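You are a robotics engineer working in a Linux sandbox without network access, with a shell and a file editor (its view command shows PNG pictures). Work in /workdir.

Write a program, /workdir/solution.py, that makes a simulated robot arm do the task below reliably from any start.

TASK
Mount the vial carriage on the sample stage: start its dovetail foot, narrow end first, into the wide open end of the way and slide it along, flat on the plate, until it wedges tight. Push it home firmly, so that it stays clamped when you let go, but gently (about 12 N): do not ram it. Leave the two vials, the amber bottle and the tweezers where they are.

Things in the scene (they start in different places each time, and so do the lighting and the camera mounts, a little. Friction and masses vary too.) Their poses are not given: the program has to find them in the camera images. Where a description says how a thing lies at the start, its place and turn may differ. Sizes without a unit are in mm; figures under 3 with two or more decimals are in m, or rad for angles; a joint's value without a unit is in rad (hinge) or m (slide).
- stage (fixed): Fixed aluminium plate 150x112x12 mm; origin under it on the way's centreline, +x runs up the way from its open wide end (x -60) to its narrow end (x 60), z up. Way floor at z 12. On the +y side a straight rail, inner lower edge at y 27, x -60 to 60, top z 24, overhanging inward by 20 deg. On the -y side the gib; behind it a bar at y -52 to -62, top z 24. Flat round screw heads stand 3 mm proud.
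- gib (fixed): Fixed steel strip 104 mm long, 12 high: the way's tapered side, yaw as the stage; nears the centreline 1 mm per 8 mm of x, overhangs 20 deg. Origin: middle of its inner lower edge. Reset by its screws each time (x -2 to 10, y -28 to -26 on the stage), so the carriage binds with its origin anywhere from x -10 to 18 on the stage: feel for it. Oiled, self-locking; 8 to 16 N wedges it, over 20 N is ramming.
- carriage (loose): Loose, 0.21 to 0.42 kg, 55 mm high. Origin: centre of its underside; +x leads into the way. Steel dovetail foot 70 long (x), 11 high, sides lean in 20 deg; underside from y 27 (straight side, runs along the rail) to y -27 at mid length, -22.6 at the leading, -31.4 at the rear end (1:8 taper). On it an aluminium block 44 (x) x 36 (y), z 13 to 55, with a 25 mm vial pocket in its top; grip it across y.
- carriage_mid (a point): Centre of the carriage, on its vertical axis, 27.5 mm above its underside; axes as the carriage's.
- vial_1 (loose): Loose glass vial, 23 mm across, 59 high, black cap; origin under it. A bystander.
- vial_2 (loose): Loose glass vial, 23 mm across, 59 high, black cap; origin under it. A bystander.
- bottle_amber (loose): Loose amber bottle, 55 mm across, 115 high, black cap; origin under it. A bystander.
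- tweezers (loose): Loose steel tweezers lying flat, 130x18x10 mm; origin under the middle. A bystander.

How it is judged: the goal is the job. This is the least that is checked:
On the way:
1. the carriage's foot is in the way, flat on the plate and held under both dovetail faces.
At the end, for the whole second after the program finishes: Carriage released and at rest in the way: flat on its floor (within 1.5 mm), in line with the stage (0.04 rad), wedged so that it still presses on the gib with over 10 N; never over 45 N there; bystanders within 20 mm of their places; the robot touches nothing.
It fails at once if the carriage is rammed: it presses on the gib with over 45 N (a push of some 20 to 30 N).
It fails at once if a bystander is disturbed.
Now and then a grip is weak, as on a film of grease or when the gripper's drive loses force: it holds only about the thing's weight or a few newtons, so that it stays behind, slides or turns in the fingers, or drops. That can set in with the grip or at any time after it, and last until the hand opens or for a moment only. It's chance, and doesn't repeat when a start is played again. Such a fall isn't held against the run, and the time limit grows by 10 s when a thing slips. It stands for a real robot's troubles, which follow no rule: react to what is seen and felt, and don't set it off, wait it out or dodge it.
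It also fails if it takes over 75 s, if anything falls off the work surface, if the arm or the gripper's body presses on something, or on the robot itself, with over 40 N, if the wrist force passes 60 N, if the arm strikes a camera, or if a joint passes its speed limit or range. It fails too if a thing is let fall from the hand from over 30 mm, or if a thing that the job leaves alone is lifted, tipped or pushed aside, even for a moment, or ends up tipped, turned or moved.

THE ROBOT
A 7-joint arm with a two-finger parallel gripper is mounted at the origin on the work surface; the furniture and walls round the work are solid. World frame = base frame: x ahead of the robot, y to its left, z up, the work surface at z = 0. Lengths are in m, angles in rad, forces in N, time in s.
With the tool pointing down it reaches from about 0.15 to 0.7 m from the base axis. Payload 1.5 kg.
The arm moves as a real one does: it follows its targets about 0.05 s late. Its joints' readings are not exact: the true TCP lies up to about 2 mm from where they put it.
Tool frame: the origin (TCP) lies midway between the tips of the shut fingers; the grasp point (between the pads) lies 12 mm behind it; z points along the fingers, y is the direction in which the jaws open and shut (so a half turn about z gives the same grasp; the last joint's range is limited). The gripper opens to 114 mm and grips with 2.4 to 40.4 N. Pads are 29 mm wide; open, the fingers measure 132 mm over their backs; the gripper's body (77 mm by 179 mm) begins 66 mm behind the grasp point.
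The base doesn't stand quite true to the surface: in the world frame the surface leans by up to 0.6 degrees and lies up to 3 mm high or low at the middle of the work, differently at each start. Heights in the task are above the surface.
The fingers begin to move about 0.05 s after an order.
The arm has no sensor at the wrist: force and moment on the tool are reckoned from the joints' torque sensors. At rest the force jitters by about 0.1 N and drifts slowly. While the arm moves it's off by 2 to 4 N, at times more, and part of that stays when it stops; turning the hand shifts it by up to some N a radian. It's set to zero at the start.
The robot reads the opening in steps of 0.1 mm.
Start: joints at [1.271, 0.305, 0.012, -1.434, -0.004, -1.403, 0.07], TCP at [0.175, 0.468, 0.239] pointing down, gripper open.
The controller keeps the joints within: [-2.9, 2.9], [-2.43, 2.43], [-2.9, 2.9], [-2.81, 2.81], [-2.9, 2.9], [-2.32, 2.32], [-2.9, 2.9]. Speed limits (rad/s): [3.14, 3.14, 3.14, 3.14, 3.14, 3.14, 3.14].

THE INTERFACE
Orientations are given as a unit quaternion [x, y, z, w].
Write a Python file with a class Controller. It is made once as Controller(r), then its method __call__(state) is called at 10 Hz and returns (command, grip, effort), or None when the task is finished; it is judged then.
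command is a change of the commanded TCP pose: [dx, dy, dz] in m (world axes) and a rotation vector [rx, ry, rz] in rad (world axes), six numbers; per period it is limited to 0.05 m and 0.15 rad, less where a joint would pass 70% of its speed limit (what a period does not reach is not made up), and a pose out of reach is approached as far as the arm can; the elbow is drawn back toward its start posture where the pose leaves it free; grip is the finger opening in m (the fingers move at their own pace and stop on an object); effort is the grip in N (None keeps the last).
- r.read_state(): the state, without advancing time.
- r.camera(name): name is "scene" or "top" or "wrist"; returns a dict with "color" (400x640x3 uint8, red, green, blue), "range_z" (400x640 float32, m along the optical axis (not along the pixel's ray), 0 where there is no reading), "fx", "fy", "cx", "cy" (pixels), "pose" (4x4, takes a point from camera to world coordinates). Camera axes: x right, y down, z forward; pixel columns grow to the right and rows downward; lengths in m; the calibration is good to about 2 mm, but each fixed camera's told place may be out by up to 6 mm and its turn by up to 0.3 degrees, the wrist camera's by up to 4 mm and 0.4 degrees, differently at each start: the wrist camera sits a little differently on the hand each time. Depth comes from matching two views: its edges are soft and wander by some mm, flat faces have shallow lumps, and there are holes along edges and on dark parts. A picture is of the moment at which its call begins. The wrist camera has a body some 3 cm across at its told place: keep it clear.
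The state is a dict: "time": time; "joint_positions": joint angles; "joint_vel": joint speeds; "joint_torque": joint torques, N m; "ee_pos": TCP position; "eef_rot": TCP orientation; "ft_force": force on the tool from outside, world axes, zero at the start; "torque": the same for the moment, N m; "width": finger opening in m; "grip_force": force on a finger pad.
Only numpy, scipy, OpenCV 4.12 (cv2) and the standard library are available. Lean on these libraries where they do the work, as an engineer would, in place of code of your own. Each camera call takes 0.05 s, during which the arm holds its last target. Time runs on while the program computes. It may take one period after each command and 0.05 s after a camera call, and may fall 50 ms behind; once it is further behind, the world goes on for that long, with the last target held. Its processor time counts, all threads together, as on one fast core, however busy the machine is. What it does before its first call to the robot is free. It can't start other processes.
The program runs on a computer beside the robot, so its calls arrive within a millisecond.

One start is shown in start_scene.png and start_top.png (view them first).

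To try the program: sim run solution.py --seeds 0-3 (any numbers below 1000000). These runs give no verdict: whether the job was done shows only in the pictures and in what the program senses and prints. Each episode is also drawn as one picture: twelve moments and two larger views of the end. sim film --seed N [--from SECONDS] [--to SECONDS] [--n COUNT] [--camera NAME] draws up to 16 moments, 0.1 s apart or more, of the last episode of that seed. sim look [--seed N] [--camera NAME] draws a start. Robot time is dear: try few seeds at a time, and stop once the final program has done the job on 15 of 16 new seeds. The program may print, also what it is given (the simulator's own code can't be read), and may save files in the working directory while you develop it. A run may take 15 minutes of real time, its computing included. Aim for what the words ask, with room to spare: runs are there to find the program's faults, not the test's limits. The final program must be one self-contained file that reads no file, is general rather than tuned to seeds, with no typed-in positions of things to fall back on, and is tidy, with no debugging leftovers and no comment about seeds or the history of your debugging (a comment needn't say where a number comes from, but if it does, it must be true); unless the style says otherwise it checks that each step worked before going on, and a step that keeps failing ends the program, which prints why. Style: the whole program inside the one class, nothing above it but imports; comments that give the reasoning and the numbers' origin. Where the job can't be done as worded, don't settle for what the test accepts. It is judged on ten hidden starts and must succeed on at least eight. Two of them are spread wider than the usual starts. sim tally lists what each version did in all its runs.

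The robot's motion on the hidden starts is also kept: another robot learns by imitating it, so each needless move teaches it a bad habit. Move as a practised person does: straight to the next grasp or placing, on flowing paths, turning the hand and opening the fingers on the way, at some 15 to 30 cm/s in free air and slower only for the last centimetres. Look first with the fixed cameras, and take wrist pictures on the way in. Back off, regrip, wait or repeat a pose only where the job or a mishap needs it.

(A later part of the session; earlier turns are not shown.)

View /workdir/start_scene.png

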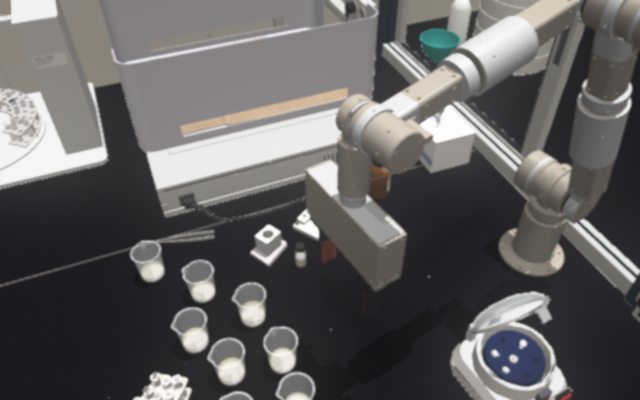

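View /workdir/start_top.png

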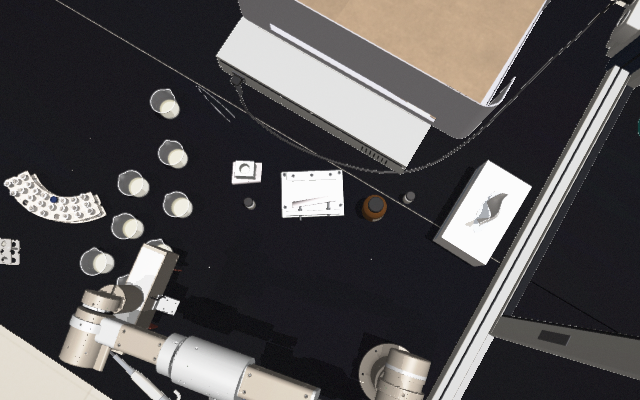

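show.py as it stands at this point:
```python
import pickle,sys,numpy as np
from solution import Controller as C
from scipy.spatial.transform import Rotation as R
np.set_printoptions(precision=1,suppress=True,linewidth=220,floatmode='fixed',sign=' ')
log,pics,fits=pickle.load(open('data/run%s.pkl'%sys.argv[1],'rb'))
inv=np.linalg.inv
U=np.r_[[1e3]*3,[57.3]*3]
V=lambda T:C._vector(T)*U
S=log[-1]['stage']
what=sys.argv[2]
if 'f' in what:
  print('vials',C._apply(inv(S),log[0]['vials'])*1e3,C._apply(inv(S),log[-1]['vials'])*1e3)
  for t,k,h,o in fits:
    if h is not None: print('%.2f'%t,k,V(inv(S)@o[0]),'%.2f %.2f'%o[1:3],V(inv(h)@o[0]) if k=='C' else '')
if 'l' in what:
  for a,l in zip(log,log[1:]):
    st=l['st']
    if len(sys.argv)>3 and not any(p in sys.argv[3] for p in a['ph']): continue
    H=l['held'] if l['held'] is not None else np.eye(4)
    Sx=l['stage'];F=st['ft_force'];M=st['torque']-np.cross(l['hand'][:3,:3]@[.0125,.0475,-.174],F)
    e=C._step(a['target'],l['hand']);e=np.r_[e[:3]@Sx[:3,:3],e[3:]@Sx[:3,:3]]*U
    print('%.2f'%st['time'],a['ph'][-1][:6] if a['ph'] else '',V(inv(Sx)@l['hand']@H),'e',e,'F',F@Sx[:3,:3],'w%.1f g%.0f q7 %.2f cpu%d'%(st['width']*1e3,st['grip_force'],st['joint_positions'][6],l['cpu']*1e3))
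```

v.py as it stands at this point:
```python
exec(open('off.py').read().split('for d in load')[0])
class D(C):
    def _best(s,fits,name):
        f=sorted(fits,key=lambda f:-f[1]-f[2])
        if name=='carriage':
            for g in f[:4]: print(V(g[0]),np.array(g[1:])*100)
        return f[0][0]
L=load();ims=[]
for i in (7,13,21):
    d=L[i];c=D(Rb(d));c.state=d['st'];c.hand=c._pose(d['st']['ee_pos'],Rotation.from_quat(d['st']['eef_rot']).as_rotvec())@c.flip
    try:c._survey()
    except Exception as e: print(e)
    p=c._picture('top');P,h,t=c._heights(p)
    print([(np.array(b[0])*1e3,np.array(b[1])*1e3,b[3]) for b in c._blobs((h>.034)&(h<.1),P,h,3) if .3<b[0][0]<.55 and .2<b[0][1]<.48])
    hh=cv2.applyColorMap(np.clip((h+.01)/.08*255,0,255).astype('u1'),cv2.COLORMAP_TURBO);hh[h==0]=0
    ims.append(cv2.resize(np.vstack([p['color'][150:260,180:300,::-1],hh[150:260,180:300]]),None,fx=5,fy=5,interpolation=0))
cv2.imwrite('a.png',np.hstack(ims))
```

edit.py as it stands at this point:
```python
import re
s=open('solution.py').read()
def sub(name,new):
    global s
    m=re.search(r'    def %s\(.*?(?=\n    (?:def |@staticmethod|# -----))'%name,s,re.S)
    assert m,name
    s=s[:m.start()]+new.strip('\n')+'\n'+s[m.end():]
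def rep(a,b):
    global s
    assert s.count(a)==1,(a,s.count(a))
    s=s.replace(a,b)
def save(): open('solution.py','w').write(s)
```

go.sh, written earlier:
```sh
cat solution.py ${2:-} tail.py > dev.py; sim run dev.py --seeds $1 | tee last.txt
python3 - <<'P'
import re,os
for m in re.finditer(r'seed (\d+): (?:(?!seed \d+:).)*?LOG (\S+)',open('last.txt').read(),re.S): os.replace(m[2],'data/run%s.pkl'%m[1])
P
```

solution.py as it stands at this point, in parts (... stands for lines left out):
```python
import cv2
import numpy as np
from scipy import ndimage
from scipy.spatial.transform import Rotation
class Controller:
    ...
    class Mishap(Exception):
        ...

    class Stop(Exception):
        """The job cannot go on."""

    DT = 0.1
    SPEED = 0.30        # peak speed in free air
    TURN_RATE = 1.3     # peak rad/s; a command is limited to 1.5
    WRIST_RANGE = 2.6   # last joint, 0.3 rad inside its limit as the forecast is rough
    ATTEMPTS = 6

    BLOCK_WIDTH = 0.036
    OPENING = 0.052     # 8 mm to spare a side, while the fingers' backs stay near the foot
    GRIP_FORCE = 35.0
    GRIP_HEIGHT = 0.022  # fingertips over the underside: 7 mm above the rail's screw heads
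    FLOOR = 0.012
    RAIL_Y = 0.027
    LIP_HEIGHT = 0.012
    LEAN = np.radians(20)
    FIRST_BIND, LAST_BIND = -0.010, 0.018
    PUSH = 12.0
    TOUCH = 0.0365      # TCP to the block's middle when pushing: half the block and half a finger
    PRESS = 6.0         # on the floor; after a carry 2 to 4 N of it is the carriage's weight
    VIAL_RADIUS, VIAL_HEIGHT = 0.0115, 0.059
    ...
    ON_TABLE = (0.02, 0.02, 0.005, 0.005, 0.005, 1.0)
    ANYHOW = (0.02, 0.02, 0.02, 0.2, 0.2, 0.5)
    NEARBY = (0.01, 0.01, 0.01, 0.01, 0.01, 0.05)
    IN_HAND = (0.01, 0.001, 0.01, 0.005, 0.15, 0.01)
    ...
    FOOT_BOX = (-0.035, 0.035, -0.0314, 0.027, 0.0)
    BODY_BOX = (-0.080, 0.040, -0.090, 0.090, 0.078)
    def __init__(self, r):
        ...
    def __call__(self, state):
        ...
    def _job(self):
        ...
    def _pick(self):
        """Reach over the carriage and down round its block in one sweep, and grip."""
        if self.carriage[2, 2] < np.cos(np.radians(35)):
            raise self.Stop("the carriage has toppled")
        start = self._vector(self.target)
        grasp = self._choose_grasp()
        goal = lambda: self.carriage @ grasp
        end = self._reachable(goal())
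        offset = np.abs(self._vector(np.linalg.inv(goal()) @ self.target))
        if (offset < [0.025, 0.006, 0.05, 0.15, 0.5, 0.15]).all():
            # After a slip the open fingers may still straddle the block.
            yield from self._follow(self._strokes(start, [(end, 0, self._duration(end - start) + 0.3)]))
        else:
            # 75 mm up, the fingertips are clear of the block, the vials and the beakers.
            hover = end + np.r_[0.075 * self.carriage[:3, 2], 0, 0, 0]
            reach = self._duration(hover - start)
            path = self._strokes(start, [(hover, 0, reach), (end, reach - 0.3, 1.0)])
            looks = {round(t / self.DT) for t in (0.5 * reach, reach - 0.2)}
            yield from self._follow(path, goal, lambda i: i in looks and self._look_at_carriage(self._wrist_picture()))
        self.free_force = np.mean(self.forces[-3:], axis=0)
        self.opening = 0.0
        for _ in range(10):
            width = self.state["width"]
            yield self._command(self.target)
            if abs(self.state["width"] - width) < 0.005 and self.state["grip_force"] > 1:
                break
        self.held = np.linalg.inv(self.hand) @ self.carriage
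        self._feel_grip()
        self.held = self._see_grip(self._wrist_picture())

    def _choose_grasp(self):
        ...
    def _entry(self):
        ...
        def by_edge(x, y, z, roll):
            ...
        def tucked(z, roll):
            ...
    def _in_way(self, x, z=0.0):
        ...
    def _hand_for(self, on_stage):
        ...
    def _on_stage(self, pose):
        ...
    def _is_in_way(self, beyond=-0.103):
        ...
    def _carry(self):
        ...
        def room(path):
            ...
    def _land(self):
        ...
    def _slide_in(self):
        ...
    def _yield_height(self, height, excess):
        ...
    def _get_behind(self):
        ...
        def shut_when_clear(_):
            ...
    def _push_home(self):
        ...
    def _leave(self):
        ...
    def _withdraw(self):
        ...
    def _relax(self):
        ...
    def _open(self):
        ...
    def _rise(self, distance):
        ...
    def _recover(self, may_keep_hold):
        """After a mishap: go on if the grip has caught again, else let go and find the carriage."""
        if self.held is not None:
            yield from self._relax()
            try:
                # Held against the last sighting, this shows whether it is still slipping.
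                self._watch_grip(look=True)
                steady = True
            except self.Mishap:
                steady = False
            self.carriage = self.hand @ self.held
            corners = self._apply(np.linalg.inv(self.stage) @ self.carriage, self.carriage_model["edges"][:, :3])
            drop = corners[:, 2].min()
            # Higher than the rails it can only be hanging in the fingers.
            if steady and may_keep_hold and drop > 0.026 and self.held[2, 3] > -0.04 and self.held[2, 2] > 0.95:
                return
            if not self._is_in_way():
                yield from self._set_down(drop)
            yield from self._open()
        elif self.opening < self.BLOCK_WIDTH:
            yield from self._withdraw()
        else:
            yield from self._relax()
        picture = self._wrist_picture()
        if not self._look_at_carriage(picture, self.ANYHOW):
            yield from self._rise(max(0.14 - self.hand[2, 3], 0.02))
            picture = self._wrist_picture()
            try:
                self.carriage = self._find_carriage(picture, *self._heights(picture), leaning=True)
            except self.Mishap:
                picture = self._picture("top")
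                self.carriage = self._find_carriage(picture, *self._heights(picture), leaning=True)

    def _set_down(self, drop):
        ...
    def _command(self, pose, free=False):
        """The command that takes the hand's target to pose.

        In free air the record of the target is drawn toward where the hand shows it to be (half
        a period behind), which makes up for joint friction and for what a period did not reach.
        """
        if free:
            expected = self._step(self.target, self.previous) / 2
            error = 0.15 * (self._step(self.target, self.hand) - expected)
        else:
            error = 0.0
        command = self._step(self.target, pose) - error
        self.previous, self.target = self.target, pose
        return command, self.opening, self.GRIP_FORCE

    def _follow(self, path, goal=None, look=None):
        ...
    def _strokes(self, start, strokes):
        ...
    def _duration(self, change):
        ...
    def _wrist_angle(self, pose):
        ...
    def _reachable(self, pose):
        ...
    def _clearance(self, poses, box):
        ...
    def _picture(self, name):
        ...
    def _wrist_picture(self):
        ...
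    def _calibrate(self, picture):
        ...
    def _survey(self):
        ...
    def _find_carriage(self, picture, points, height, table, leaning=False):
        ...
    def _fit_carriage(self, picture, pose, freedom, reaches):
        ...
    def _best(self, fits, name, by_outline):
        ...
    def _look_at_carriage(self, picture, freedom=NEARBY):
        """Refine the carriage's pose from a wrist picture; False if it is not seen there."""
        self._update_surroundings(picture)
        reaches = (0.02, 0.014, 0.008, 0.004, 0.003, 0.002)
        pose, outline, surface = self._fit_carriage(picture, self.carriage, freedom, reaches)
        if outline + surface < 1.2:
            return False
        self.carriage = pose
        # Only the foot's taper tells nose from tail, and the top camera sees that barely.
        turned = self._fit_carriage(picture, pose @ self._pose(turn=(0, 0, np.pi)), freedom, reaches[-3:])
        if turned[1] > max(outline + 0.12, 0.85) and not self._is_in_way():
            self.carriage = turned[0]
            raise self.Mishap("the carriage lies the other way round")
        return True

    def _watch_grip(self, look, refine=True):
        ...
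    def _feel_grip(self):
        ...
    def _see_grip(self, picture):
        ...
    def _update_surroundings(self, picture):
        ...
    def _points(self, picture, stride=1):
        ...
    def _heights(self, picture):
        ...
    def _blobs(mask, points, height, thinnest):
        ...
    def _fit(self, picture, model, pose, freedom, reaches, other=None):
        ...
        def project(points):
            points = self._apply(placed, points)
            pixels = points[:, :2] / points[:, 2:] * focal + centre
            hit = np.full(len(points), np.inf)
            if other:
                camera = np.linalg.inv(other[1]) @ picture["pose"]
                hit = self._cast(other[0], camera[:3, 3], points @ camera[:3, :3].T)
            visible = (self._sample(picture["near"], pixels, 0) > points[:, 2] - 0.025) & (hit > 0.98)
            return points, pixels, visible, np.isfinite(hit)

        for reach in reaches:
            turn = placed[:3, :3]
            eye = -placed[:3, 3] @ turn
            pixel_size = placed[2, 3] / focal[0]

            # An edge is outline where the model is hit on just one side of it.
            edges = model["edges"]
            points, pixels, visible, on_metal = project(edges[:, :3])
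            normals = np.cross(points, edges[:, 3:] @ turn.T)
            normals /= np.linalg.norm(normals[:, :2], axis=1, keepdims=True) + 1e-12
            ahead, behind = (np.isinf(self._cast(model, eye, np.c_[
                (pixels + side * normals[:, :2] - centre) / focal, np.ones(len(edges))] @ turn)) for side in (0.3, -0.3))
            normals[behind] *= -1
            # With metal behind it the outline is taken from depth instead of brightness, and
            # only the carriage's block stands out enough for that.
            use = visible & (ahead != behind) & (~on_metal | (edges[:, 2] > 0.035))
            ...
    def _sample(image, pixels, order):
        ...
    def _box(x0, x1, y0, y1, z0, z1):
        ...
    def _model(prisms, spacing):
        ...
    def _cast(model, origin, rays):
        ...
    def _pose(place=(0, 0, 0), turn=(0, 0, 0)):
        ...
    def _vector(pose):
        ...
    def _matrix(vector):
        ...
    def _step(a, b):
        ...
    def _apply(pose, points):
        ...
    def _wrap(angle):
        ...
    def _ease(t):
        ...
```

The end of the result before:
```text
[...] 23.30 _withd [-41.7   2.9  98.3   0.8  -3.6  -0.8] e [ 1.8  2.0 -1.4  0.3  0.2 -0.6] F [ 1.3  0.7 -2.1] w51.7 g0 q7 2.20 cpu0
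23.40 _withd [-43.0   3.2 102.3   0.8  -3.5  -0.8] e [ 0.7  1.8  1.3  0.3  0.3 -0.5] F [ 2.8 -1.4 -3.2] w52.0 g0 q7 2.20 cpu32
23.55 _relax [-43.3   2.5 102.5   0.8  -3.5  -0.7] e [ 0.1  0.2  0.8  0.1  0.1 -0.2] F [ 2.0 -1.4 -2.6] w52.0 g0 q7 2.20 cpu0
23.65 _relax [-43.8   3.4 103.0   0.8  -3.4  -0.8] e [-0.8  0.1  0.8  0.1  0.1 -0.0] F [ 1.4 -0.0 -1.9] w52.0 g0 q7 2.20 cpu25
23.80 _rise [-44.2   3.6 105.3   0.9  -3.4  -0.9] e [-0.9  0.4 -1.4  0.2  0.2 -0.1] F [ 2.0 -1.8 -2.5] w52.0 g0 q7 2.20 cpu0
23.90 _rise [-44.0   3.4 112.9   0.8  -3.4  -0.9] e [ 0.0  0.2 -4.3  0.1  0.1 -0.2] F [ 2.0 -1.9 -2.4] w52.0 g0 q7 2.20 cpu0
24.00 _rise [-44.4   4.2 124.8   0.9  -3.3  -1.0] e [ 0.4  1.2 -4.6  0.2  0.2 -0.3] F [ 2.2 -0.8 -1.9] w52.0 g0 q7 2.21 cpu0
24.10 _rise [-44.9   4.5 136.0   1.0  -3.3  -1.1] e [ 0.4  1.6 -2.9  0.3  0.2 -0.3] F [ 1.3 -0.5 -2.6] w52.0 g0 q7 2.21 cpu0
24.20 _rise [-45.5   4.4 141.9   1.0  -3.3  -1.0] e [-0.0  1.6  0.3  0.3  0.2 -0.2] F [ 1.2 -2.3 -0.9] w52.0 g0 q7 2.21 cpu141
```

```bash
cd /workdir; python3 show.py 3 f | awk '$1>12 && $1<13.3' | cut -c1-150|head -50; cat > ld.py <<'E'
import pickle,numpy as np,cv2
from solution import Controller as C
np.set_printoptions(precision=1,suppress=True,linewidth=220)
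inv=np.linalg.inv;U=np.r_[[1e3]*3,[57.3]*3];V=lambda T:C._vector(T)*U
class Rb:
    def camera(s,n): p=s.p; return dict(p,color=cv2.imdecode(p['jpg'],1)[...,::-1].copy(),range_z=(p['z']/2e4).astype('f4'))
def mk(seed):
    log,pics,fits=pickle.load(open('data/run%s.pkl'%seed,'rb'));c=C(Rb());
    return c,log,pics,fits
E
cat > v.py <<'E'
from ld import *
c,log,pics,fits=mk(3)
S=log[-1]['stage'];rows=[]
for p in [p for p in pics if 12<p['t']<13.4]:
    c.robot.p=p;p=c._picture('wrist');print(p['t'])
    h=c._apply(np.linalg.inv(S),c._points(p))[...,2]
    h=cv2.applyColorMap(np.clip((h+.005)/.1*255,0,255).astype('u1'),cv2.COLORMAP_TURBO);h[p['range_z']==0]=0
    rows.append(cv2.resize(np.vstack([p['color'][40:300,190:450,::-1],h[40:300,190:450]]),None,fx=2,fy=2))
cv2.imwrite('a.png',np.hstack(rows))
E
python3 v.py
```

View /workdir/a.png

```text
12.36 S [ 0.1 -0.3 -0.3  0.0  0.2  0.1] 0.98 0.86 
12.36 C [ 0.9 -0.3 11.6  0.2  0.1  0.1] 0.00 0.89 [ 38.7  -2.3 -87.6  -0.1   3.9  -0.1]
12.61 S [-0.0 -0.3 -0.3 -0.1  0.2  0.1] 0.99 0.83 
12.61 C [ 0.9 -0.3 11.8 -0.0  0.3  0.1] 0.00 0.90 [ 39.8  -1.9 -87.7  -0.3   4.0  -0.3]
13.26 C [  1.7   2.8  12.3  -1.0   0.5 -55.3] 0.12 0.65 [  40.2    0.0 -132.5   -4.3    2.3  -55.7]
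13.26 C [-3.7 -1.5 10.3 -0.5 -2.5  0.1] 0.00 0.54 [  34.7   -4.2 -134.1   -0.9    1.2   -0.1]
13.26 C [-3.6 -1.4 12.9  2.8  1.5 45.2] 0.00 0.56 [  34.9   -4.1 -131.4    5.2    4.3   45.1]
13.26 C [-16.7   4.1   6.5  -2.0  12.0 -54.7] 0.10 0.23 [  21.4    1.3 -137.1   -5.3   13.8  -55.7]
13.26 C [-19.8   0.8  15.9  -0.9  15.9  -0.5] 0.00 0.03 [  19.0   -1.9 -127.4   -1.4   19.6   -0.9]
13.26 C [-13.1  -4.5  12.9   3.8   1.8  47.2] 0.00 0.43 [  25.5   -7.2 -130.9    6.3    4.6   47.1]
13.26 C [  7.9   3.8  12.2   1.7   0.6 -67.6] 0.12 0.63 [  46.4    1.0 -133.0   -1.9    1.7  -67.9]
13.26 C [12.8 -2.9 10.2 -2.8  1.7  0.3] 0.00 0.17 [  51.1   -5.7 -135.2   -3.2    5.4    0.0]
13.26 C [12.8 -2.7 12.1  0.5  0.0 45.3] 0.00 0.33 [  51.2   -5.6 -133.3    2.8    2.9   45.1]
13.26 C [ -3.8 -16.3  12.9  -3.2  -1.6 -39.5] 0.00 0.27 [  34.7  -19.0 -131.4   -5.9    1.0  -39.7]
13.26 C [ -4.6 -18.0  12.2  -4.1   0.1   0.4] 0.00 0.41 [  33.8  -20.8 -131.9   -4.5    3.8    0.2]
13.26 C [  0.4 -18.5   8.6 -14.6  -1.4  39.3] 0.26 0.33 [  38.6  -21.3 -135.9  -12.5    1.7   39.0]
13.26 C [  7.6   6.8  12.1   0.7   1.0 -33.7] 0.16 0.57 [  46.1    4.0 -133.0   -1.7    3.8  -34.0]
13.26 C [-2.6 14.9 12.7  3.2  0.8  0.2] 0.00 0.56 [  36.0   12.2 -131.8    2.8    4.5   -0.1]
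13.26 C [ 0.1  0.6 11.9 -0.1 -0.4 52.3] 0.03 0.69 [  38.5   -2.1 -132.7    2.6    2.1   52.1]
12.3583
12.6083
13.2583
13.2583
```

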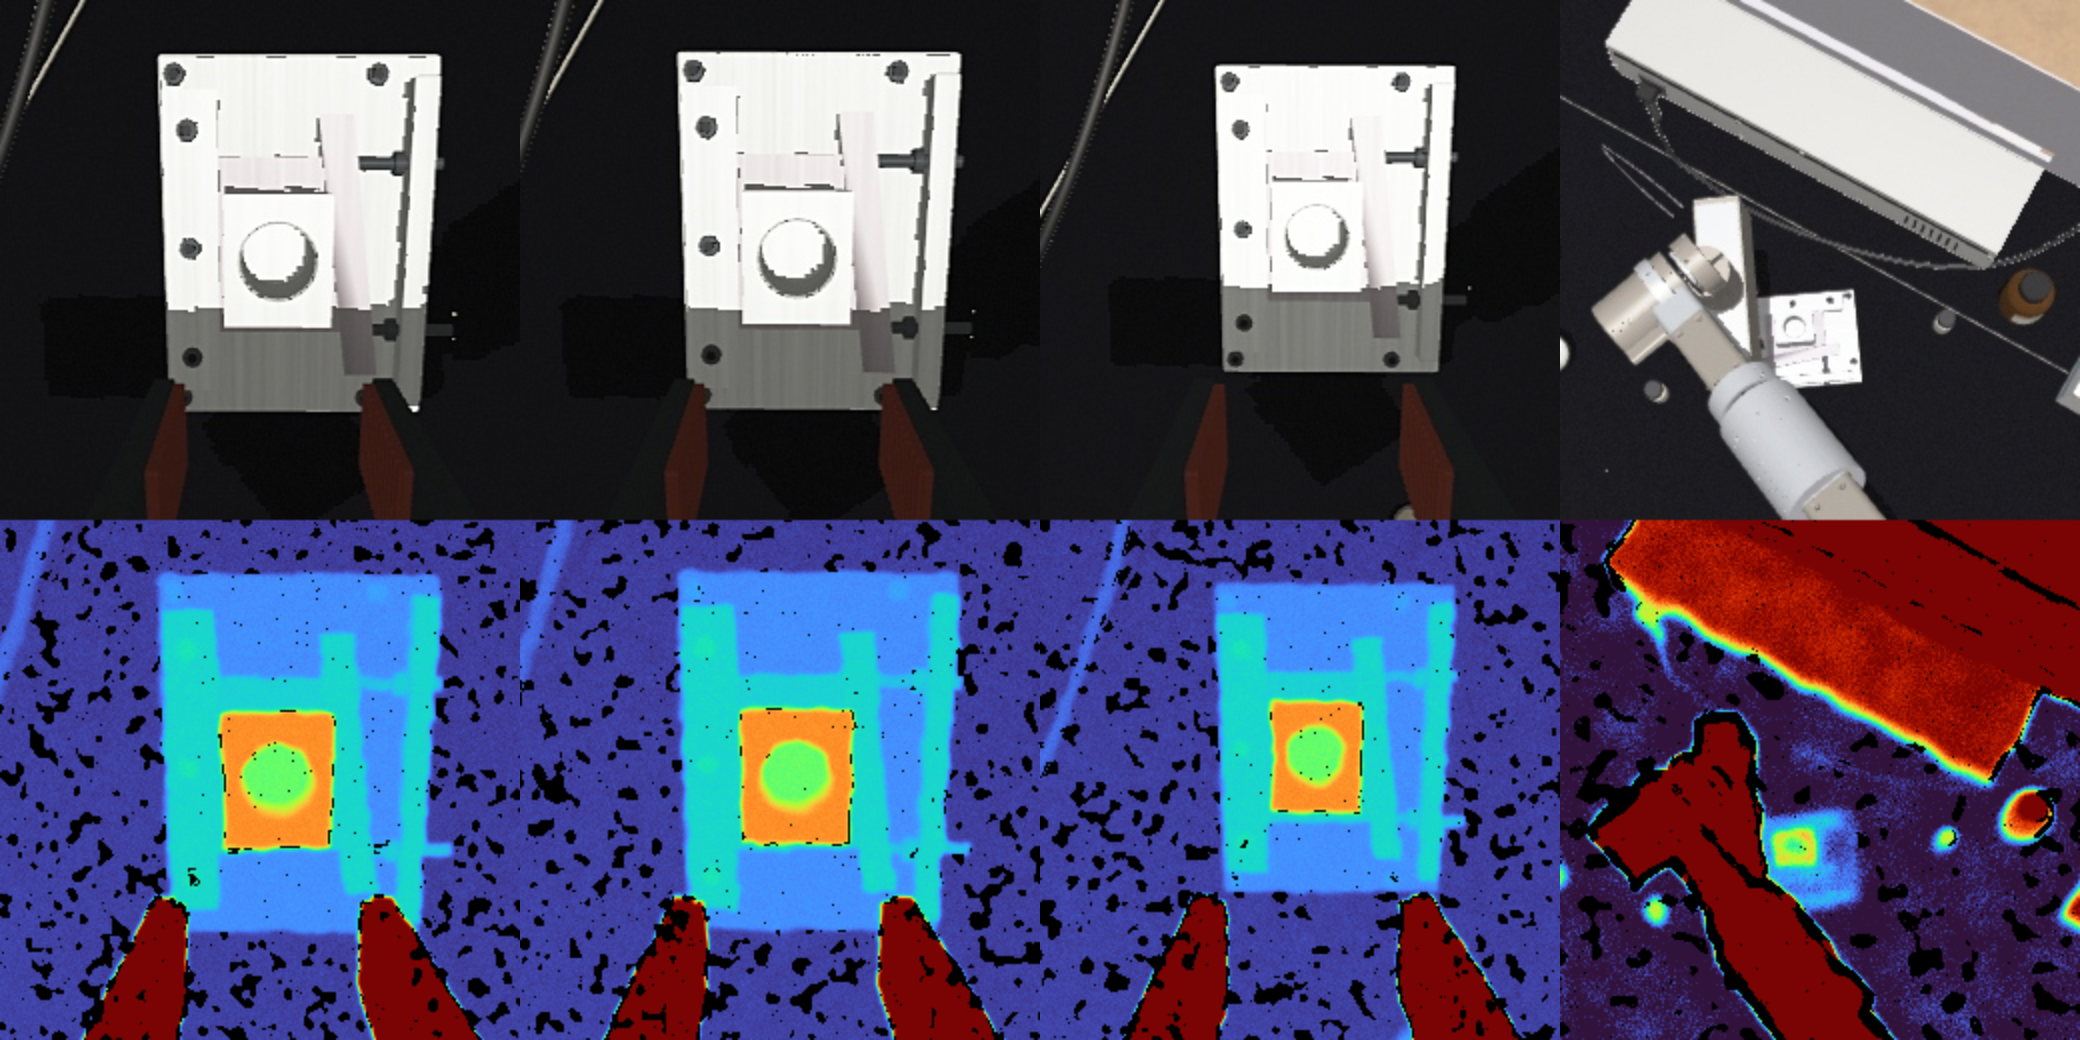

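```bash
cd /workdir; cat > e4.py <<'E'
from edit import *
rep('''            # An edge is outline where the model is hit on just one side of it.
''','''            # An edge is outline where sight passes well beyond it on just one side.
''')
rep('''            ahead, behind = (np.isinf(self._cast(model, eye, np.c_[
                (pixels + side * normals[:, :2] - centre) / focal, np.ones(len(edges))] @ turn)) for side in (0.3, -0.3))
            normals[behind] *= -1
''','''            beside = np.array([self._cast(model, eye, np.c_[(pixels + side * normals[:, :2] - centre) / focal,
                                                            np.ones(len(edges))] @ turn) for side in (0.3, -0.3)])
            ahead, behind = beside > points[:, 2] + 0.025
            normals[behind] *= -1
            on_metal |= np.isfinite(beside.max(0))
''')
rep('''            try:
                self.carriage = self._find_carriage(picture, *self._heights(picture), leaning=True)
            except self.Mishap:
                picture = self._picture("top")
                self.carriage = self._find_carriage(picture, *self._heights(picture), leaning=True)
''','''            self.carriage = self._find_carriage(picture, *self._heights(picture), leaning=True)
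''')
rep("        if outline + surface < 1.2:\n","        if outline < 0.55 or surface < 0.7:\n")
rep("< 0.62:","< 0.7:")
rep("np.radians(35)","np.radians(28)")
rep("WRIST_RANGE = 2.6   # last joint, 0.3","WRIST_RANGE = 2.5   # last joint, 0.4")
rep('''        command = self._step(self.target, pose) - error
        self.previous, self.target = self.target, pose
        return command, self.opening, self.GRIP_FORCE
''','''        step = self._step(self.target, pose)
        step /= max(1, np.linalg.norm(step[:3]) / 0.035, np.linalg.norm(step[3:]) / 0.14)
        self.previous = self.target
        self.target = self._pose(self.previous[:3, 3] + step[:3], step[3:])
        self.target[:3, :3] = self.target[:3, :3] @ self.previous[:3, :3]
        return step - error, self.opening, self.GRIP_FORCE
''')
save()
E
python3 e4.py; python3 off.py 2>&1| head -40 | cut -c1-95 | awk '{print $1,$3,$4,$6,$7,$8}' | column -c 200; cat > v.py <<'E'
from ld import *
import time
c,log,pics,fits=mk(3)
c.stage=S=log[-1]['stage']
for p in [p for p in pics if p['fx']<400][::2]:
    t=p['t'];c.robot.p=p;p=c._picture('wrist');f=[f for f in fits if f[0]==t and f[2] is not None]
    l=min(log,key=lambda l:abs(l['st']['time']-t))
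    if not f or t<2:continue
    cc=[g for g in f if g[1]=='C'][0]
    p['pose']=p['pose']@c._pose() 
    g=S@c._pose((.001,0,.012)) if t>12 else cc[3][0]
    c.carriage=g
    o=c._fit_carriage(p,g@c._pose((.005,-.004,.003),(0,0,.1)),c.ANYHOW,(.02,.014,.008,.004,.003,.002));print('%.1f'%t,V(inv(g)@o[0]),np.array(o[1:])*100,end=' ')
    if t>12:
        t0=time.time()
        try:print(V(inv(g)@c._find_carriage(p,*c._heights(p),leaning=True)),'%.2f'%(time.time()-t0),end='')
        except Exception as e:print(e,end='')
    print()
E
python3 v.py
```

```text
3.3 [0.2 0.  1.5 0.1 0.  0. ] [82.5 94.2] 
4.0 [ 0.2 -0.   1.7  0.   0.2  0.1] [77.9 92.8] 
4.7 [0.2 0.  1.5 0.1 0.1 0. ] [78.7 94.2] 
5.4 [0.2 0.  1.5 0.1 0.  0. ] [79.8 93.6] 
5.9 [0.2 0.  1.5 0.1 0.  0. ] [75.9 92.5] 
6.8 [0.2 0.  1.7 0.1 0.1 0. ] [73.4 92.2] 
7.7 [ 0.3 -0.   1.5  0.  -0.1  0.1] [70.9 93.6] 
12.4 [-0.4 -0.4  1.3 -0.3 -0.1  0.5] [98.3 92.6] [-0.8 -0.6  1.2 -0.5  0.3  0.5] 0.07
13.3 [-0.7  0.   1.2  0.1 -0.1 -0.9] [94.9 93.3] [-0.8 -0.4  1.1 -0.3  0.  -0.9] 0.08
14.0 [ 0.2 -0.6  1.  -0.3  0.   0.7] [99.2 89.8] [ 0.5 -0.4  1.  -0.  -0.5  0.5] 0.08
17.6 [-0.4 -0.5  1.2 -0.3  0.3 -0.2] [93.  88.5] [-0.3 -0.5  1.2 -0.3  0.1 -0.3] 0.07
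18.5 [-0.5  0.5  0.9  0.4 -0.2  0.4] [95.3 93.4] [-0.7 -0.3  1.  -0.3 -0.1 -0. ] 0.07
19.1 [-0.5  2.4  1.3  2.   0.2  0.3] [98.8 77.6] [-0.3  1.5  1.1  1.2  0.1 -0.6] 0.07
23.4 [-0.4 -0.9  1.2 -0.7  0.2  0.3] [98.6 94.5] [-0.4 -0.8  1.2 -0.6  0.1  0.4] 0.07
24.2 [-0.2 -1.   0.8 -0.9 -0.6 -0.5] [97.9 91. ] [ 0.  -1.1  0.9 -1.1 -0.8 -0.5] 0.07
24.8 [-0.2  2.2  1.4  1.7 -0.   1. ] [98.3 73.8] [-0.2  2.6  1.3  1.9  0.   1.6] 0.07
bash: column: command not found
```

```bash
cd /workdir; sed -i '/^log,pics,fits=/,$d' off.py; python3 off.py 2>&1| awk '{print $1,$3,$4,$6,$7,$8}' | paste - - - -; for s in 0 28; do bash go.sh $s pull.py; done;  python3 show.py 28 l _carry_land_slide_in | cut -c1-170
```

```text
0.19 0.86 m0.07 0.85 m0.10 True	0.17 0.89 m0.08 0.76 m0.01 False	0.18 0.88 m0.10 0.82 m0.12 True	0.17 0.87 m0.07 0.89 m0.12 True
0.20 0.86 m0.07 0.90 m0.10 True	0.17 0.87 m0.06 0.74 m0.09 True	0.20 0.87 m0.07 0.90 m0.08 True	Traceback recent call   
File line 562, _survey  	self.carriage self._find_carriage(picture, points, table)  	~~~~~~~~~~~~~~~~~~~^^^^^^^^^^^^^^^^^^^^^^^^^^^^^^^^     	File line 600, _find_carriage  
return "carriage", by_outline=0.5 leaning else 0.75)	~~~~~~~~~~^^^^^^^^^^^^^^^^^^^^^^^^^^^^^^^^^^^^^^^^^^^^^^^^^^^^^^^     	File line 14, _best  	s.msg+=' %.2f m%.2f'%(name[0],sc(f[0]),sc(f[0])-sc(o));return   
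~~~~~~~~~~~~~^^^^^^^^^^^^^^^^^^^^^^     	File line 608, _best  	raise {name} is to be seen")	solution.Controller.Mishap: carriage is to be seen
     	During of the exception, another exception	     	Traceback recent call   
File line 19, <module>  	t=time.time();c._survey();t=time.time()-t     	~~~~~~~~~^^     	File line 564, _survey  
raise     	solution.Controller.Stop: carriage is to be seen		
seed 0: ran (19.35 s, 0.15 s of it while the program computed)
  peaks (forces smoothed over 0.04 s; joint_speed as a share of its limit): {'wrist_N': 12.34, 'joint_speed': 0.4}
  printed:
    Wedged at x 1.6 mm with 11.1 N
    end [ 1.5 -0.3 12.   0.  -0.1 -0.2] t 14.5
    back-push N/mm 0.3/3.7 0.5/2.2 2.4/0.9 0.6/-0.3 1.6/-1.2 2.1/-1.2 2.9/-1.2 5.6/-1.2 6.6/-1.3 7.6/-1.3 8.7/-1.4 8.9/-1.4 10.0/-1.4 0.8/-10.2
    LOG data/r_1799222700066825687.pkl
seed 0 drawn, picture: /workdir/pics/film_55_0.png
1 run
seed 28: ran (17.86 s, 0.16 s of it while the program computed)
  peaks (forces smoothed over 0.04 s; joint_speed as a share of its limit): {'wrist_N': 11.38, 'joint_speed': 0.46}
  printed:
    Wedged at x 2.9 mm with 11.6 N
    end [ 2.3 -0.  11.8  0.  -0.   0.5] t 13.1
    back-push N/mm -0.7/3.4 0.2/2.0 0.3/0.8 1.1/-0.4 2.2/-1.3 2.8/-1.4 4.3/-1.4 5.2/-1.5 5.2/-1.5 6.6/-1.5 7.8/-1.6 4.5/-3.3 0.4/-14.6
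    LOG data/r_1799222727065565788.pkl
seed 28 drawn, picture: /workdir/pics/film_56_28.png
1 run
3.41 _carry [ 11.6 130.7   0.8   0.1  -0.2 114.5] e [ 0.0 -1.0 -4.1 -0.2 -0.2  0.0] F [-1.5 -0.5 -2.5] w35.9 g35 q7 0.25 cpu0
3.51 _carry [  13.0  127.9    4.1    0.0    0.1  114.5] e [ 1.5 -3.0 -7.0 -0.4 -0.3  0.1] F [-1.4 -1.2 -1.4] w35.9 g35 q7 0.26 cpu33
3.66 _carry [  13.4  128.2   14.4    0.0    0.0  114.5] e [ 1.8 -3.0 -7.2 -0.3 -0.3  0.0] F [-1.4 -0.4 -4.3] w35.9 g35 q7 0.26 cpu0
3.76 _carry [ 11.5 131.0  27.0   0.2  -0.4 114.4] e [ 0.1 -0.2 -4.5  0.0 -0.0  0.1] F [-0.8 -0.6 -2.8] w35.9 g35 q7 0.27 cpu0
3.86 _carry [ 11.0 132.5  37.6   0.2  -0.7 113.6] e [-0.0  2.1 -1.7  0.2  0.2  0.7] F [ 0.1 -0.2 -2.2] w35.9 g35 q7 0.28 cpu31
4.01 _carry [  9.3 129.3  41.4   0.0  -0.5 111.7] e [-0.2  1.8  0.4  0.0  0.2  1.1] F [-0.6  0.0 -2.4] w35.9 g35 q7 0.32 cpu0
4.11 _carry [  7.3 126.3  42.2  -0.2  -0.6 108.9] e [-0.1  2.8  1.3  0.1  0.3  1.7] F [ 1.8 -1.1 -1.6] w35.9 g35 q7 0.38 cpu0
4.21 _carry [  4.4 122.0  43.1  -0.6  -0.7 105.1] e [-0.3  3.4  2.3  0.2  0.5  2.1] F [-0.4 -0.5 -1.9] w35.9 g35 q7 0.46 cpu32
4.36 _carry [  0.3 114.8  44.1  -1.1  -0.7 100.1] e [-1.3  2.1  3.2  0.2  0.5  2.2] F [ 1.4  0.1 -0.5] w35.9 g35 q7 0.56 cpu1
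4.46 _carry [ -0.5 110.3  44.2  -1.6  -0.6  95.1] e [ 1.3  4.3  3.3  0.2  0.6  2.8] F [ 0.5  0.5 -1.9] w35.9 g35 q7 0.66 cpu0
4.56 _carry [ -4.6 102.8  43.8  -2.2  -0.4  89.0] e [ 1.4  4.3  2.9  0.2  0.6  3.0] F [ 1.0 -1.6 -1.7] w35.9 g35 q7 0.77 cpu31
4.71 _carry [-10.5  93.4  43.4  -2.9  -0.4  82.6] e [-0.5  2.8  2.5  0.2  0.6  3.3] F [ 1.1  0.1 -1.1] w35.9 g35 q7 0.90 cpu0
4.81 _carry [-11.9  87.3  42.9  -3.7  -0.3  75.3] e [ 2.2  5.1  2.0  0.3  0.6  3.1] F [-1.5  0.6 -1.2] w35.9 g35 q7 1.03 cpu0
4.91 _carry [-17.6  78.0  43.2  -4.3  -0.1  68.5] e [ 1.5  4.5  1.5  0.2  0.6  3.5] F [ 0.9 -1.3 -1.3] w35.9 g35 q7 1.15 cpu35
5.06 _carry [-23.6  67.6  42.9  -5.2  -0.1  61.2] e [-0.1  3.0  1.4  0.2  0.6  3.6] F [ 0.8  0.6 -0.6] w35.9 g35 q7 1.29 cpu0
5.16 _carry [-26.3  60.2  42.4  -6.0   0.1  53.9] e [ 1.7  4.6  1.1  0.2  0.6  3.7] F [ 0.1 -0.6 -1.6] w35.9 g35 q7 1.40 cpu0
5.26 _carry [-30.7  51.0  41.8  -7.0   0.3  46.4] e [ 2.0  4.8  0.8  0.2  0.6  3.3] F [-0.1 -0.4 -2.0] w35.9 g35 q7 1.53 cpu34
5.41 _carry [-37.1  40.2  41.7  -7.8   0.3  39.4] e [ 0.1  2.6  0.6  0.2  0.5  3.5] F [-1.0 -1.5 -1.6] w35.9 g35 q7 1.65 cpu0
5.51 _carry [-40.7  32.5  41.6  -8.5   0.3  32.6] e [ 0.9  3.1  0.5  0.2  0.5  3.5] F [ 0.5 -1.1 -1.2] w35.9 g35 q7 1.76 cpu0
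5.61 _carry [-44.8  24.8  41.6  -9.2   0.3  25.9] e [ 1.0  3.2  0.5  0.2  0.4  3.2] F [ 0.8 -0.5 -2.4] w35.9 g35 q7 1.87 cpu29
5.76 _carry [-49.7  18.3  41.8  -9.8   0.3  19.9] e [ 0.1  3.7  0.6  0.3  0.4  2.9] F [ 0.2  0.4 -1.1] w35.9 g35 q7 1.96 cpu0
5.86 _carry [-53.0  13.8  41.4 -10.4   0.3  14.4] e [ 0.3  5.4  0.1  0.3  0.3  2.5] F [-1.8 -0.7 -1.9] w35.9 g35 q7 2.05 cpu1
5.96 _carry [-54.8   7.8  39.7 -11.0   0.1   9.6] e [ 1.3  4.9 -1.4  0.1  0.1  2.1] F [-1.3 -0.2 -1.5] w35.9 g35 q7 2.12 cpu32
6.11 _carry [-56.9   2.7  39.5 -11.4   0.0   6.1] e [ 1.6  4.0 -1.8  0.1  0.0  2.1] F [ 0.7 -1.9 -0.9] w35.9 g35 q7 2.18 cpu0
6.21 _carry [-58.6  -0.8  39.8 -11.7  -0.1   2.9] e [ 1.8  3.5 -1.6  0.1 -0.1  1.3] F [ 0.1 -0.3 -1.8] w35.9 g35 q7 2.23 cpu0
6.31 _carry [-60.2  -4.2  39.9 -11.9  -0.1   0.9] e [ 1.2  2.2 -1.3  0.0 -0.1  0.7] F [-1.0 -0.2 -1.6] w35.9 g35 q7 2.27 cpu32
6.46 _carry [-60.8  -7.2  39.8 -12.2  -0.1   0.3] e [ 0.7 -0.9 -1.7 -0.2 -0.1  0.3] F [-0.2 -0.2 -0.8] w35.9 g35 q7 2.28 cpu31
6.61 _land [-60.6  -7.4  39.3 -12.3  -0.1   0.2] e [ 1.3 -1.1 -0.8 -0.3 -0.1  0.2] F [-1.1 -0.4 -0.7] w35.9 g35 q7 2.29 cpu0
6.71 _land [-60.6  -7.1  37.5 -12.3  -0.1   0.2] e [ 1.8 -0.8 -0.3 -0.3 -0.1  0.2] F [-1.1  0.3 -1.9] w35.9 g35 q7 2.29 cpu0
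6.81 _land [-60.9  -6.5  35.5 -12.2  -0.1   0.1] e [ 2.2 -0.1  0.3 -0.2 -0.1  0.1] F [-0.1 -1.6 -0.8] w35.9 g35 q7 2.30 cpu27
6.96 _land [-62.0  -6.2  33.4 -12.1   0.0   0.0] e [ 1.8  0.2  1.2 -0.1  0.0  0.0] F [-0.9 -1.0 -0.7] w35.9 g35 q7 2.30 cpu0
7.06 _land [-63.3  -6.4  31.5 -12.0   0.1   0.1] e [ 1.2 -0.1  2.3 -0.1  0.1  0.1] F [-1.1  1.4 -1.2] w35.9 g35 q7 2.31 cpu0
7.16 _land [-64.4  -6.3  28.9 -12.0   0.1   0.1] e [ 0.3 -1.1  2.5 -0.1  0.1  0.2] F [-1.3  0.3  0.6] w35.9 g35 q7 2.31 cpu0
7.26 _land [-64.6  -5.8  25.2 -12.0   0.1   0.2] e [-0.1 -2.0  1.7 -0.1  0.1  0.2] F [-0.2 -0.6 -0.5] w35.9 g35 q7 2.32 cpu28
7.41 _land [-63.8  -3.7  21.5 -11.9  -0.1   0.1] e [ 0.7 -1.0  0.6 -0.2 -0.1  0.1] F [-0.3 -1.5 -2.2] w35.9 g35 q7 2.32 cpu0
7.51 _land [-61.3  -1.7  16.6 -11.0  -0.4  -0.0] e [ 3.1  0.9 -2.0 -1.1 -0.4 -0.0] F [ 0.4 -1.6 -0.7] w35.9 g35 q7 2.33 cpu0
7.61 _land [-61.2  -1.6  15.1  -9.0  -0.6  -0.1] e [ 3.1  0.7 -1.8 -1.4 -0.6 -0.1] F [-0.4 -2.5  5.3] w35.9 g35 q7 2.36 cpu0
7.71 _land [-61.1  -1.7  14.5  -6.9  -0.6   0.0] e [ 3.2  0.4 -1.4 -1.4 -0.6  0.0] F [ 0.5 -2.3  6.5] w35.9 g35 q7 2.39 cpu33
7.86 _land [-63.6  -3.2  13.8  -5.2  -0.2  -0.1] e [ 0.8 -0.6 -1.2 -1.3 -0.2 -0.1] F [-3.0 -2.3  8.0] w35.9 g35 q7 2.42 cpu0
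7.96 _land [-63.2  -2.8  13.1  -3.5  -0.3  -0.0] e [ 1.1  0.1 -1.1 -0.9 -0.3 -0.0] F [-0.2 -1.5  7.4] w35.9 g35 q7 2.44 cpu0
8.06 _land [-63.2  -2.8  12.6  -2.2  -0.3   0.0] e [ 1.2  0.4 -1.0 -0.7 -0.3  0.0] F [-0.5 -3.1  6.6] w35.9 g35 q7 2.47 cpu0
8.16 _land [-63.3  -2.8  12.4  -1.1  -0.2   0.1] e [ 1.2  0.7 -0.9 -0.6 -0.3  0.0] F [-1.5 -1.4  6.1] w35.9 g35 q7 2.49 cpu27
8.31 _land [-63.2  -2.8  12.1  -0.4  -0.2   0.1] e [ 1.2  0.7 -0.9 -0.4 -0.3  0.0] F [-1.1 -1.5  6.4] w35.9 g35 q7 2.50 cpu0
8.41 _land [-63.3  -2.8  12.1  -0.2  -0.1   0.1] e [ 1.2  0.8 -0.9 -0.3 -0.2  0.0] F [-2.2 -1.8  5.4] w35.9 g35 q7 2.50 cpu0
8.51 _slide [-63.3  -2.8  12.0  -0.0  -0.1   0.1] e [-0.3  0.6 -0.1 -0.0 -0.1  0.1] F [-1.0 -1.1  7.9] w35.9 g35 q7 2.51 cpu0
8.61 _slide [-63.3  -2.8  12.1   0.1   0.2   0.1] e [-4.5  0.3 -0.2  0.1  0.2  0.1] F [-3.1  0.4  7.4] w35.9 g35 q7 2.51 cpu0
8.71 _slide [-58.9  -3.7  12.1  -0.0   0.2   0.6] e [-6.4 -1.0 -0.4 -0.0  0.2  0.6] F [-2.2 -0.5  5.8] w35.9 g35 q7 2.50 cpu12
8.86 _slide [-52.9  -3.4  12.2  -0.0   0.3   0.3] e [-7.6 -1.2 -0.5 -0.0  0.3  0.3] F [-4.3 -1.9  6.6] w35.9 g35 q7 2.50 cpu0
8.96 _slide [-43.8  -3.0  12.0  -0.1   0.1   0.6] e [-6.3 -1.3 -0.8 -0.1  0.1  0.6] F [-2.6 -1.8  6.2] w35.9 g35 q7 2.49 cpu0
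9.06 _slide [-35.7  -2.5  11.9  -0.1   0.1   0.5] e [-5.6 -1.2 -1.0 -0.1  0.1  0.5] F [-3.3 -0.9  5.0] w35.9 g35 q7 2.48 cpu0
9.16 _slide [-27.8  -2.1  11.8  -0.1  -0.0   0.4] e [-3.9 -1.2 -1.1 -0.1 -0.0  0.4] F [-0.8 -1.1  4.9] w35.9 g35 q7 2.47 cpu13
9.31 _slide [-22.0  -1.5  11.8  -0.1  -0.0   0.3] e [-2.5 -0.9 -1.1 -0.1 -0.0  0.3] F [-2.6 -2.9  4.0] w35.9 g35 q7 2.47 cpu1
9.41 _slide [-17.7  -1.9  31.3  -0.5   0.2  -0.1] e [ 0.9 -1.3 -1.7 -0.3 -0.3 -0.0] F [-0.9 -1.0  1.3] w38.4 g0 q7 2.47 cpu0
9.51 _open [-13.9  -1.4  30.8  -0.6  -0.0  -0.3] e [ 4.7 -0.8 -2.2 -0.4 -0.5 -0.2] F [-1.7 -2.0  0.5] w47.9 g0 q7 2.47 cpu0
```

```bash
cd /workdir; cat > e4.py <<'E'
from edit import *
rep('''            # With metal behind it the outline is taken from depth instead of brightness, and
            # only the carriage's block stands out enough for that.
''','''            # With metal behind it the outline is taken from depth instead of brightness; only
            # the carriage's block stands out enough for that, and only from close by.
''')
rep("(~on_metal | (edges[:, 2] > 0.035))","(~on_metal | (edges[:, 2] > 0.035) & (points[:, 2] < 0.35))")
save()
E
python3 e4.py; python3 off.py 2>&1| awk '{print $1,$3,$4,$6,$7,$8}' | paste - - - -
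cat > inj.sh <<'E'
# seed phase tick kind
cat > inj_$1.py <<P

_B1 = Controller
class Controller(_B1):
    n=0; on=None; done=False
    def __call__(s, st):
        out=super().__call__(st)
        if out is None or s.done: return out
        g=s.job; names=[]
        while g is not None and getattr(g,'gi_frame',None): names.append(g.gi_code.co_name); g=g.gi_yieldfrom
        if '$2' in names: s.n+=1
        if s.on is None and s.n>$3: s.on=0; print('inject $4 at %.1f'%st['time'])
        if s.on is None: return out
        s.on+=1
        if out[1]>.04: s.done=True; return out
        k='$4'
        if k=='loose': return out[0],.0372,2.4
        if k=='drop': return out[0],(.038 if s.on<4 else 0.),2.4
        if k=='moment': return (out[0],.0361,2.4) if s.on<2 else out
        if k=='weak': return out[0],0.,2.4
P
echo "== $*"; bash go.sh $1 inj_$1.py | grep -v -E "drawn|LOG|printed|^1 run"; rm inj_$1.py
E
bash inj.sh 4 _carry 0 loose; bash inj.sh 5 _carry 10 drop; bash inj.sh 6 _land 2 drop; bash inj.sh 7 _slide_in 3 loose; bash inj.sh 8 _carry 9 moment
```

```text
0.19 0.86 m0.07 0.93 m0.14 True	0.18 0.89 m0.08 0.92 m0.14 False	0.18 0.88 m0.10 0.92 m0.07 True	0.17 0.87 m0.07 0.93 m0.15 True
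0.20 0.86 m0.07 0.93 m0.11 True	0.18 0.87 m0.06 0.91 m0.16 True	0.20 0.87 m0.07 0.92 m0.11 True	0.25 0.89 m0.10 0.85 m0.14 True
0.16 0.87 m0.07 0.91 m0.15 True	0.20 0.89 m0.07 0.92 m0.10 True	0.23 0.86 m0.08 0.88 m0.09 True	0.18 0.87 m0.09 0.93 m0.12 True
0.16 0.89 m0.09 0.92 m0.10 True	0.19 0.86 m0.07 0.89 m0.11 True	0.16 0.89 m0.07 0.89 m0.07 True	0.20 0.87 m0.07 0.93 m0.11 True
0.21 0.87 m0.08 0.91 m0.05 True	0.19 0.88 m0.08 0.90 m0.10 True	0.22 0.89 m0.05 0.94 m0.09 True	0.22 0.88 m0.07 0.93 m0.16 True
0.21 0.86 m0.06 0.93 m0.15 True	0.17 0.85 m0.09 0.91 m0.16 True	0.21 0.89 m0.11 0.87 m0.09 True	0.19 0.89 m0.08 0.92 m0.11 True
0.19 0.86 m0.08 0.94 m0.13 True	0.17 0.88 m0.05 0.93 m0.09 True	0.16 0.88 m0.09 0.91 m0.12 True	0.16 0.87 m0.08 0.93 m0.10 True
0.19 0.88 m0.10 0.91 m0.16 True	0.24 0.88 m0.06 0.87 m0.07 True	0.25 0.90 m0.09 0.93 m0.09 True	0.21 0.90 m0.08 0.92 m0.13 True
0.17 0.87 m0.07 0.91 m0.05 True	0.20 0.90 m0.13 0.93 m0.07 True	0.25 0.85 m0.09 0.89 m0.09 True	0.25 0.88 m0.08 0.90 m0.23 True
0.22 0.89 m0.09 0.89 m0.15 True	0.16 0.89 m0.09 0.91 m0.12 True	0.19 0.86 m0.08 0.88 m0.10 True	0.19 0.89 m0.11 0.91 m0.18 True
== 4 _carry 0 loose
seed 4: ran (14.68 s, 0.18 s of it while the program computed)
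  peaks (forces smoothed over 0.04 s; joint_speed as a share of its limit): {'wrist_N': 10.98, 'joint_speed': 0.76}
    inject loose at 2.8
    3.4 s: the carriage has slipped in the fingers
    Wedged at x 6.0 mm with 11.6 N
== 5 _carry 10 drop
seed 5: ran (18.27 s, 0.17 s of it while the program computed)
  peaks (forces smoothed over 0.04 s; joint_speed as a share of its limit): {'wrist_N': 11.23, 'joint_speed': 0.42}
    inject drop at 4.4
    4.5 s: the carriage has slipped in the fingers
    9.4 s: the carriage has slipped in the fingers
    Wedged at x 1.4 mm with 11.3 N
== 6 _land 2 drop
seed 6: ran (15.66 s, 0.16 s of it while the program computed)
  peaks (forces smoothed over 0.04 s; joint_speed as a share of its limit): {'wrist_N': 11.43, 'joint_speed': 0.35}
    inject drop at 6.0
    6.1 s: the carriage has slipped in the fingers
    Wedged at x 8.6 mm with 11.2 N
== 7 _slide_in 3 loose
seed 7: ran (16.99 s, 0.19 s of it while the program computed)
  peaks (forces smoothed over 0.04 s; joint_speed as a share of its limit): {'wrist_N': 12.88, 'joint_speed': 0.41}
    inject loose at 5.7
    6.2 s: the carriage is not in its place in the fingers
    Wedged at x -4.4 mm with 11.2 N
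== 8 _carry 9 moment
seed 8: ran (13.47 s, 0.17 s of it while the program computed)
  peaks (forces smoothed over 0.04 s; joint_speed as a share of its limit): {'wrist_N': 13.07, 'joint_speed': 0.73}
    inject moment at 4.1
    Wedged at x 10.6 mm with 12.0 N
```

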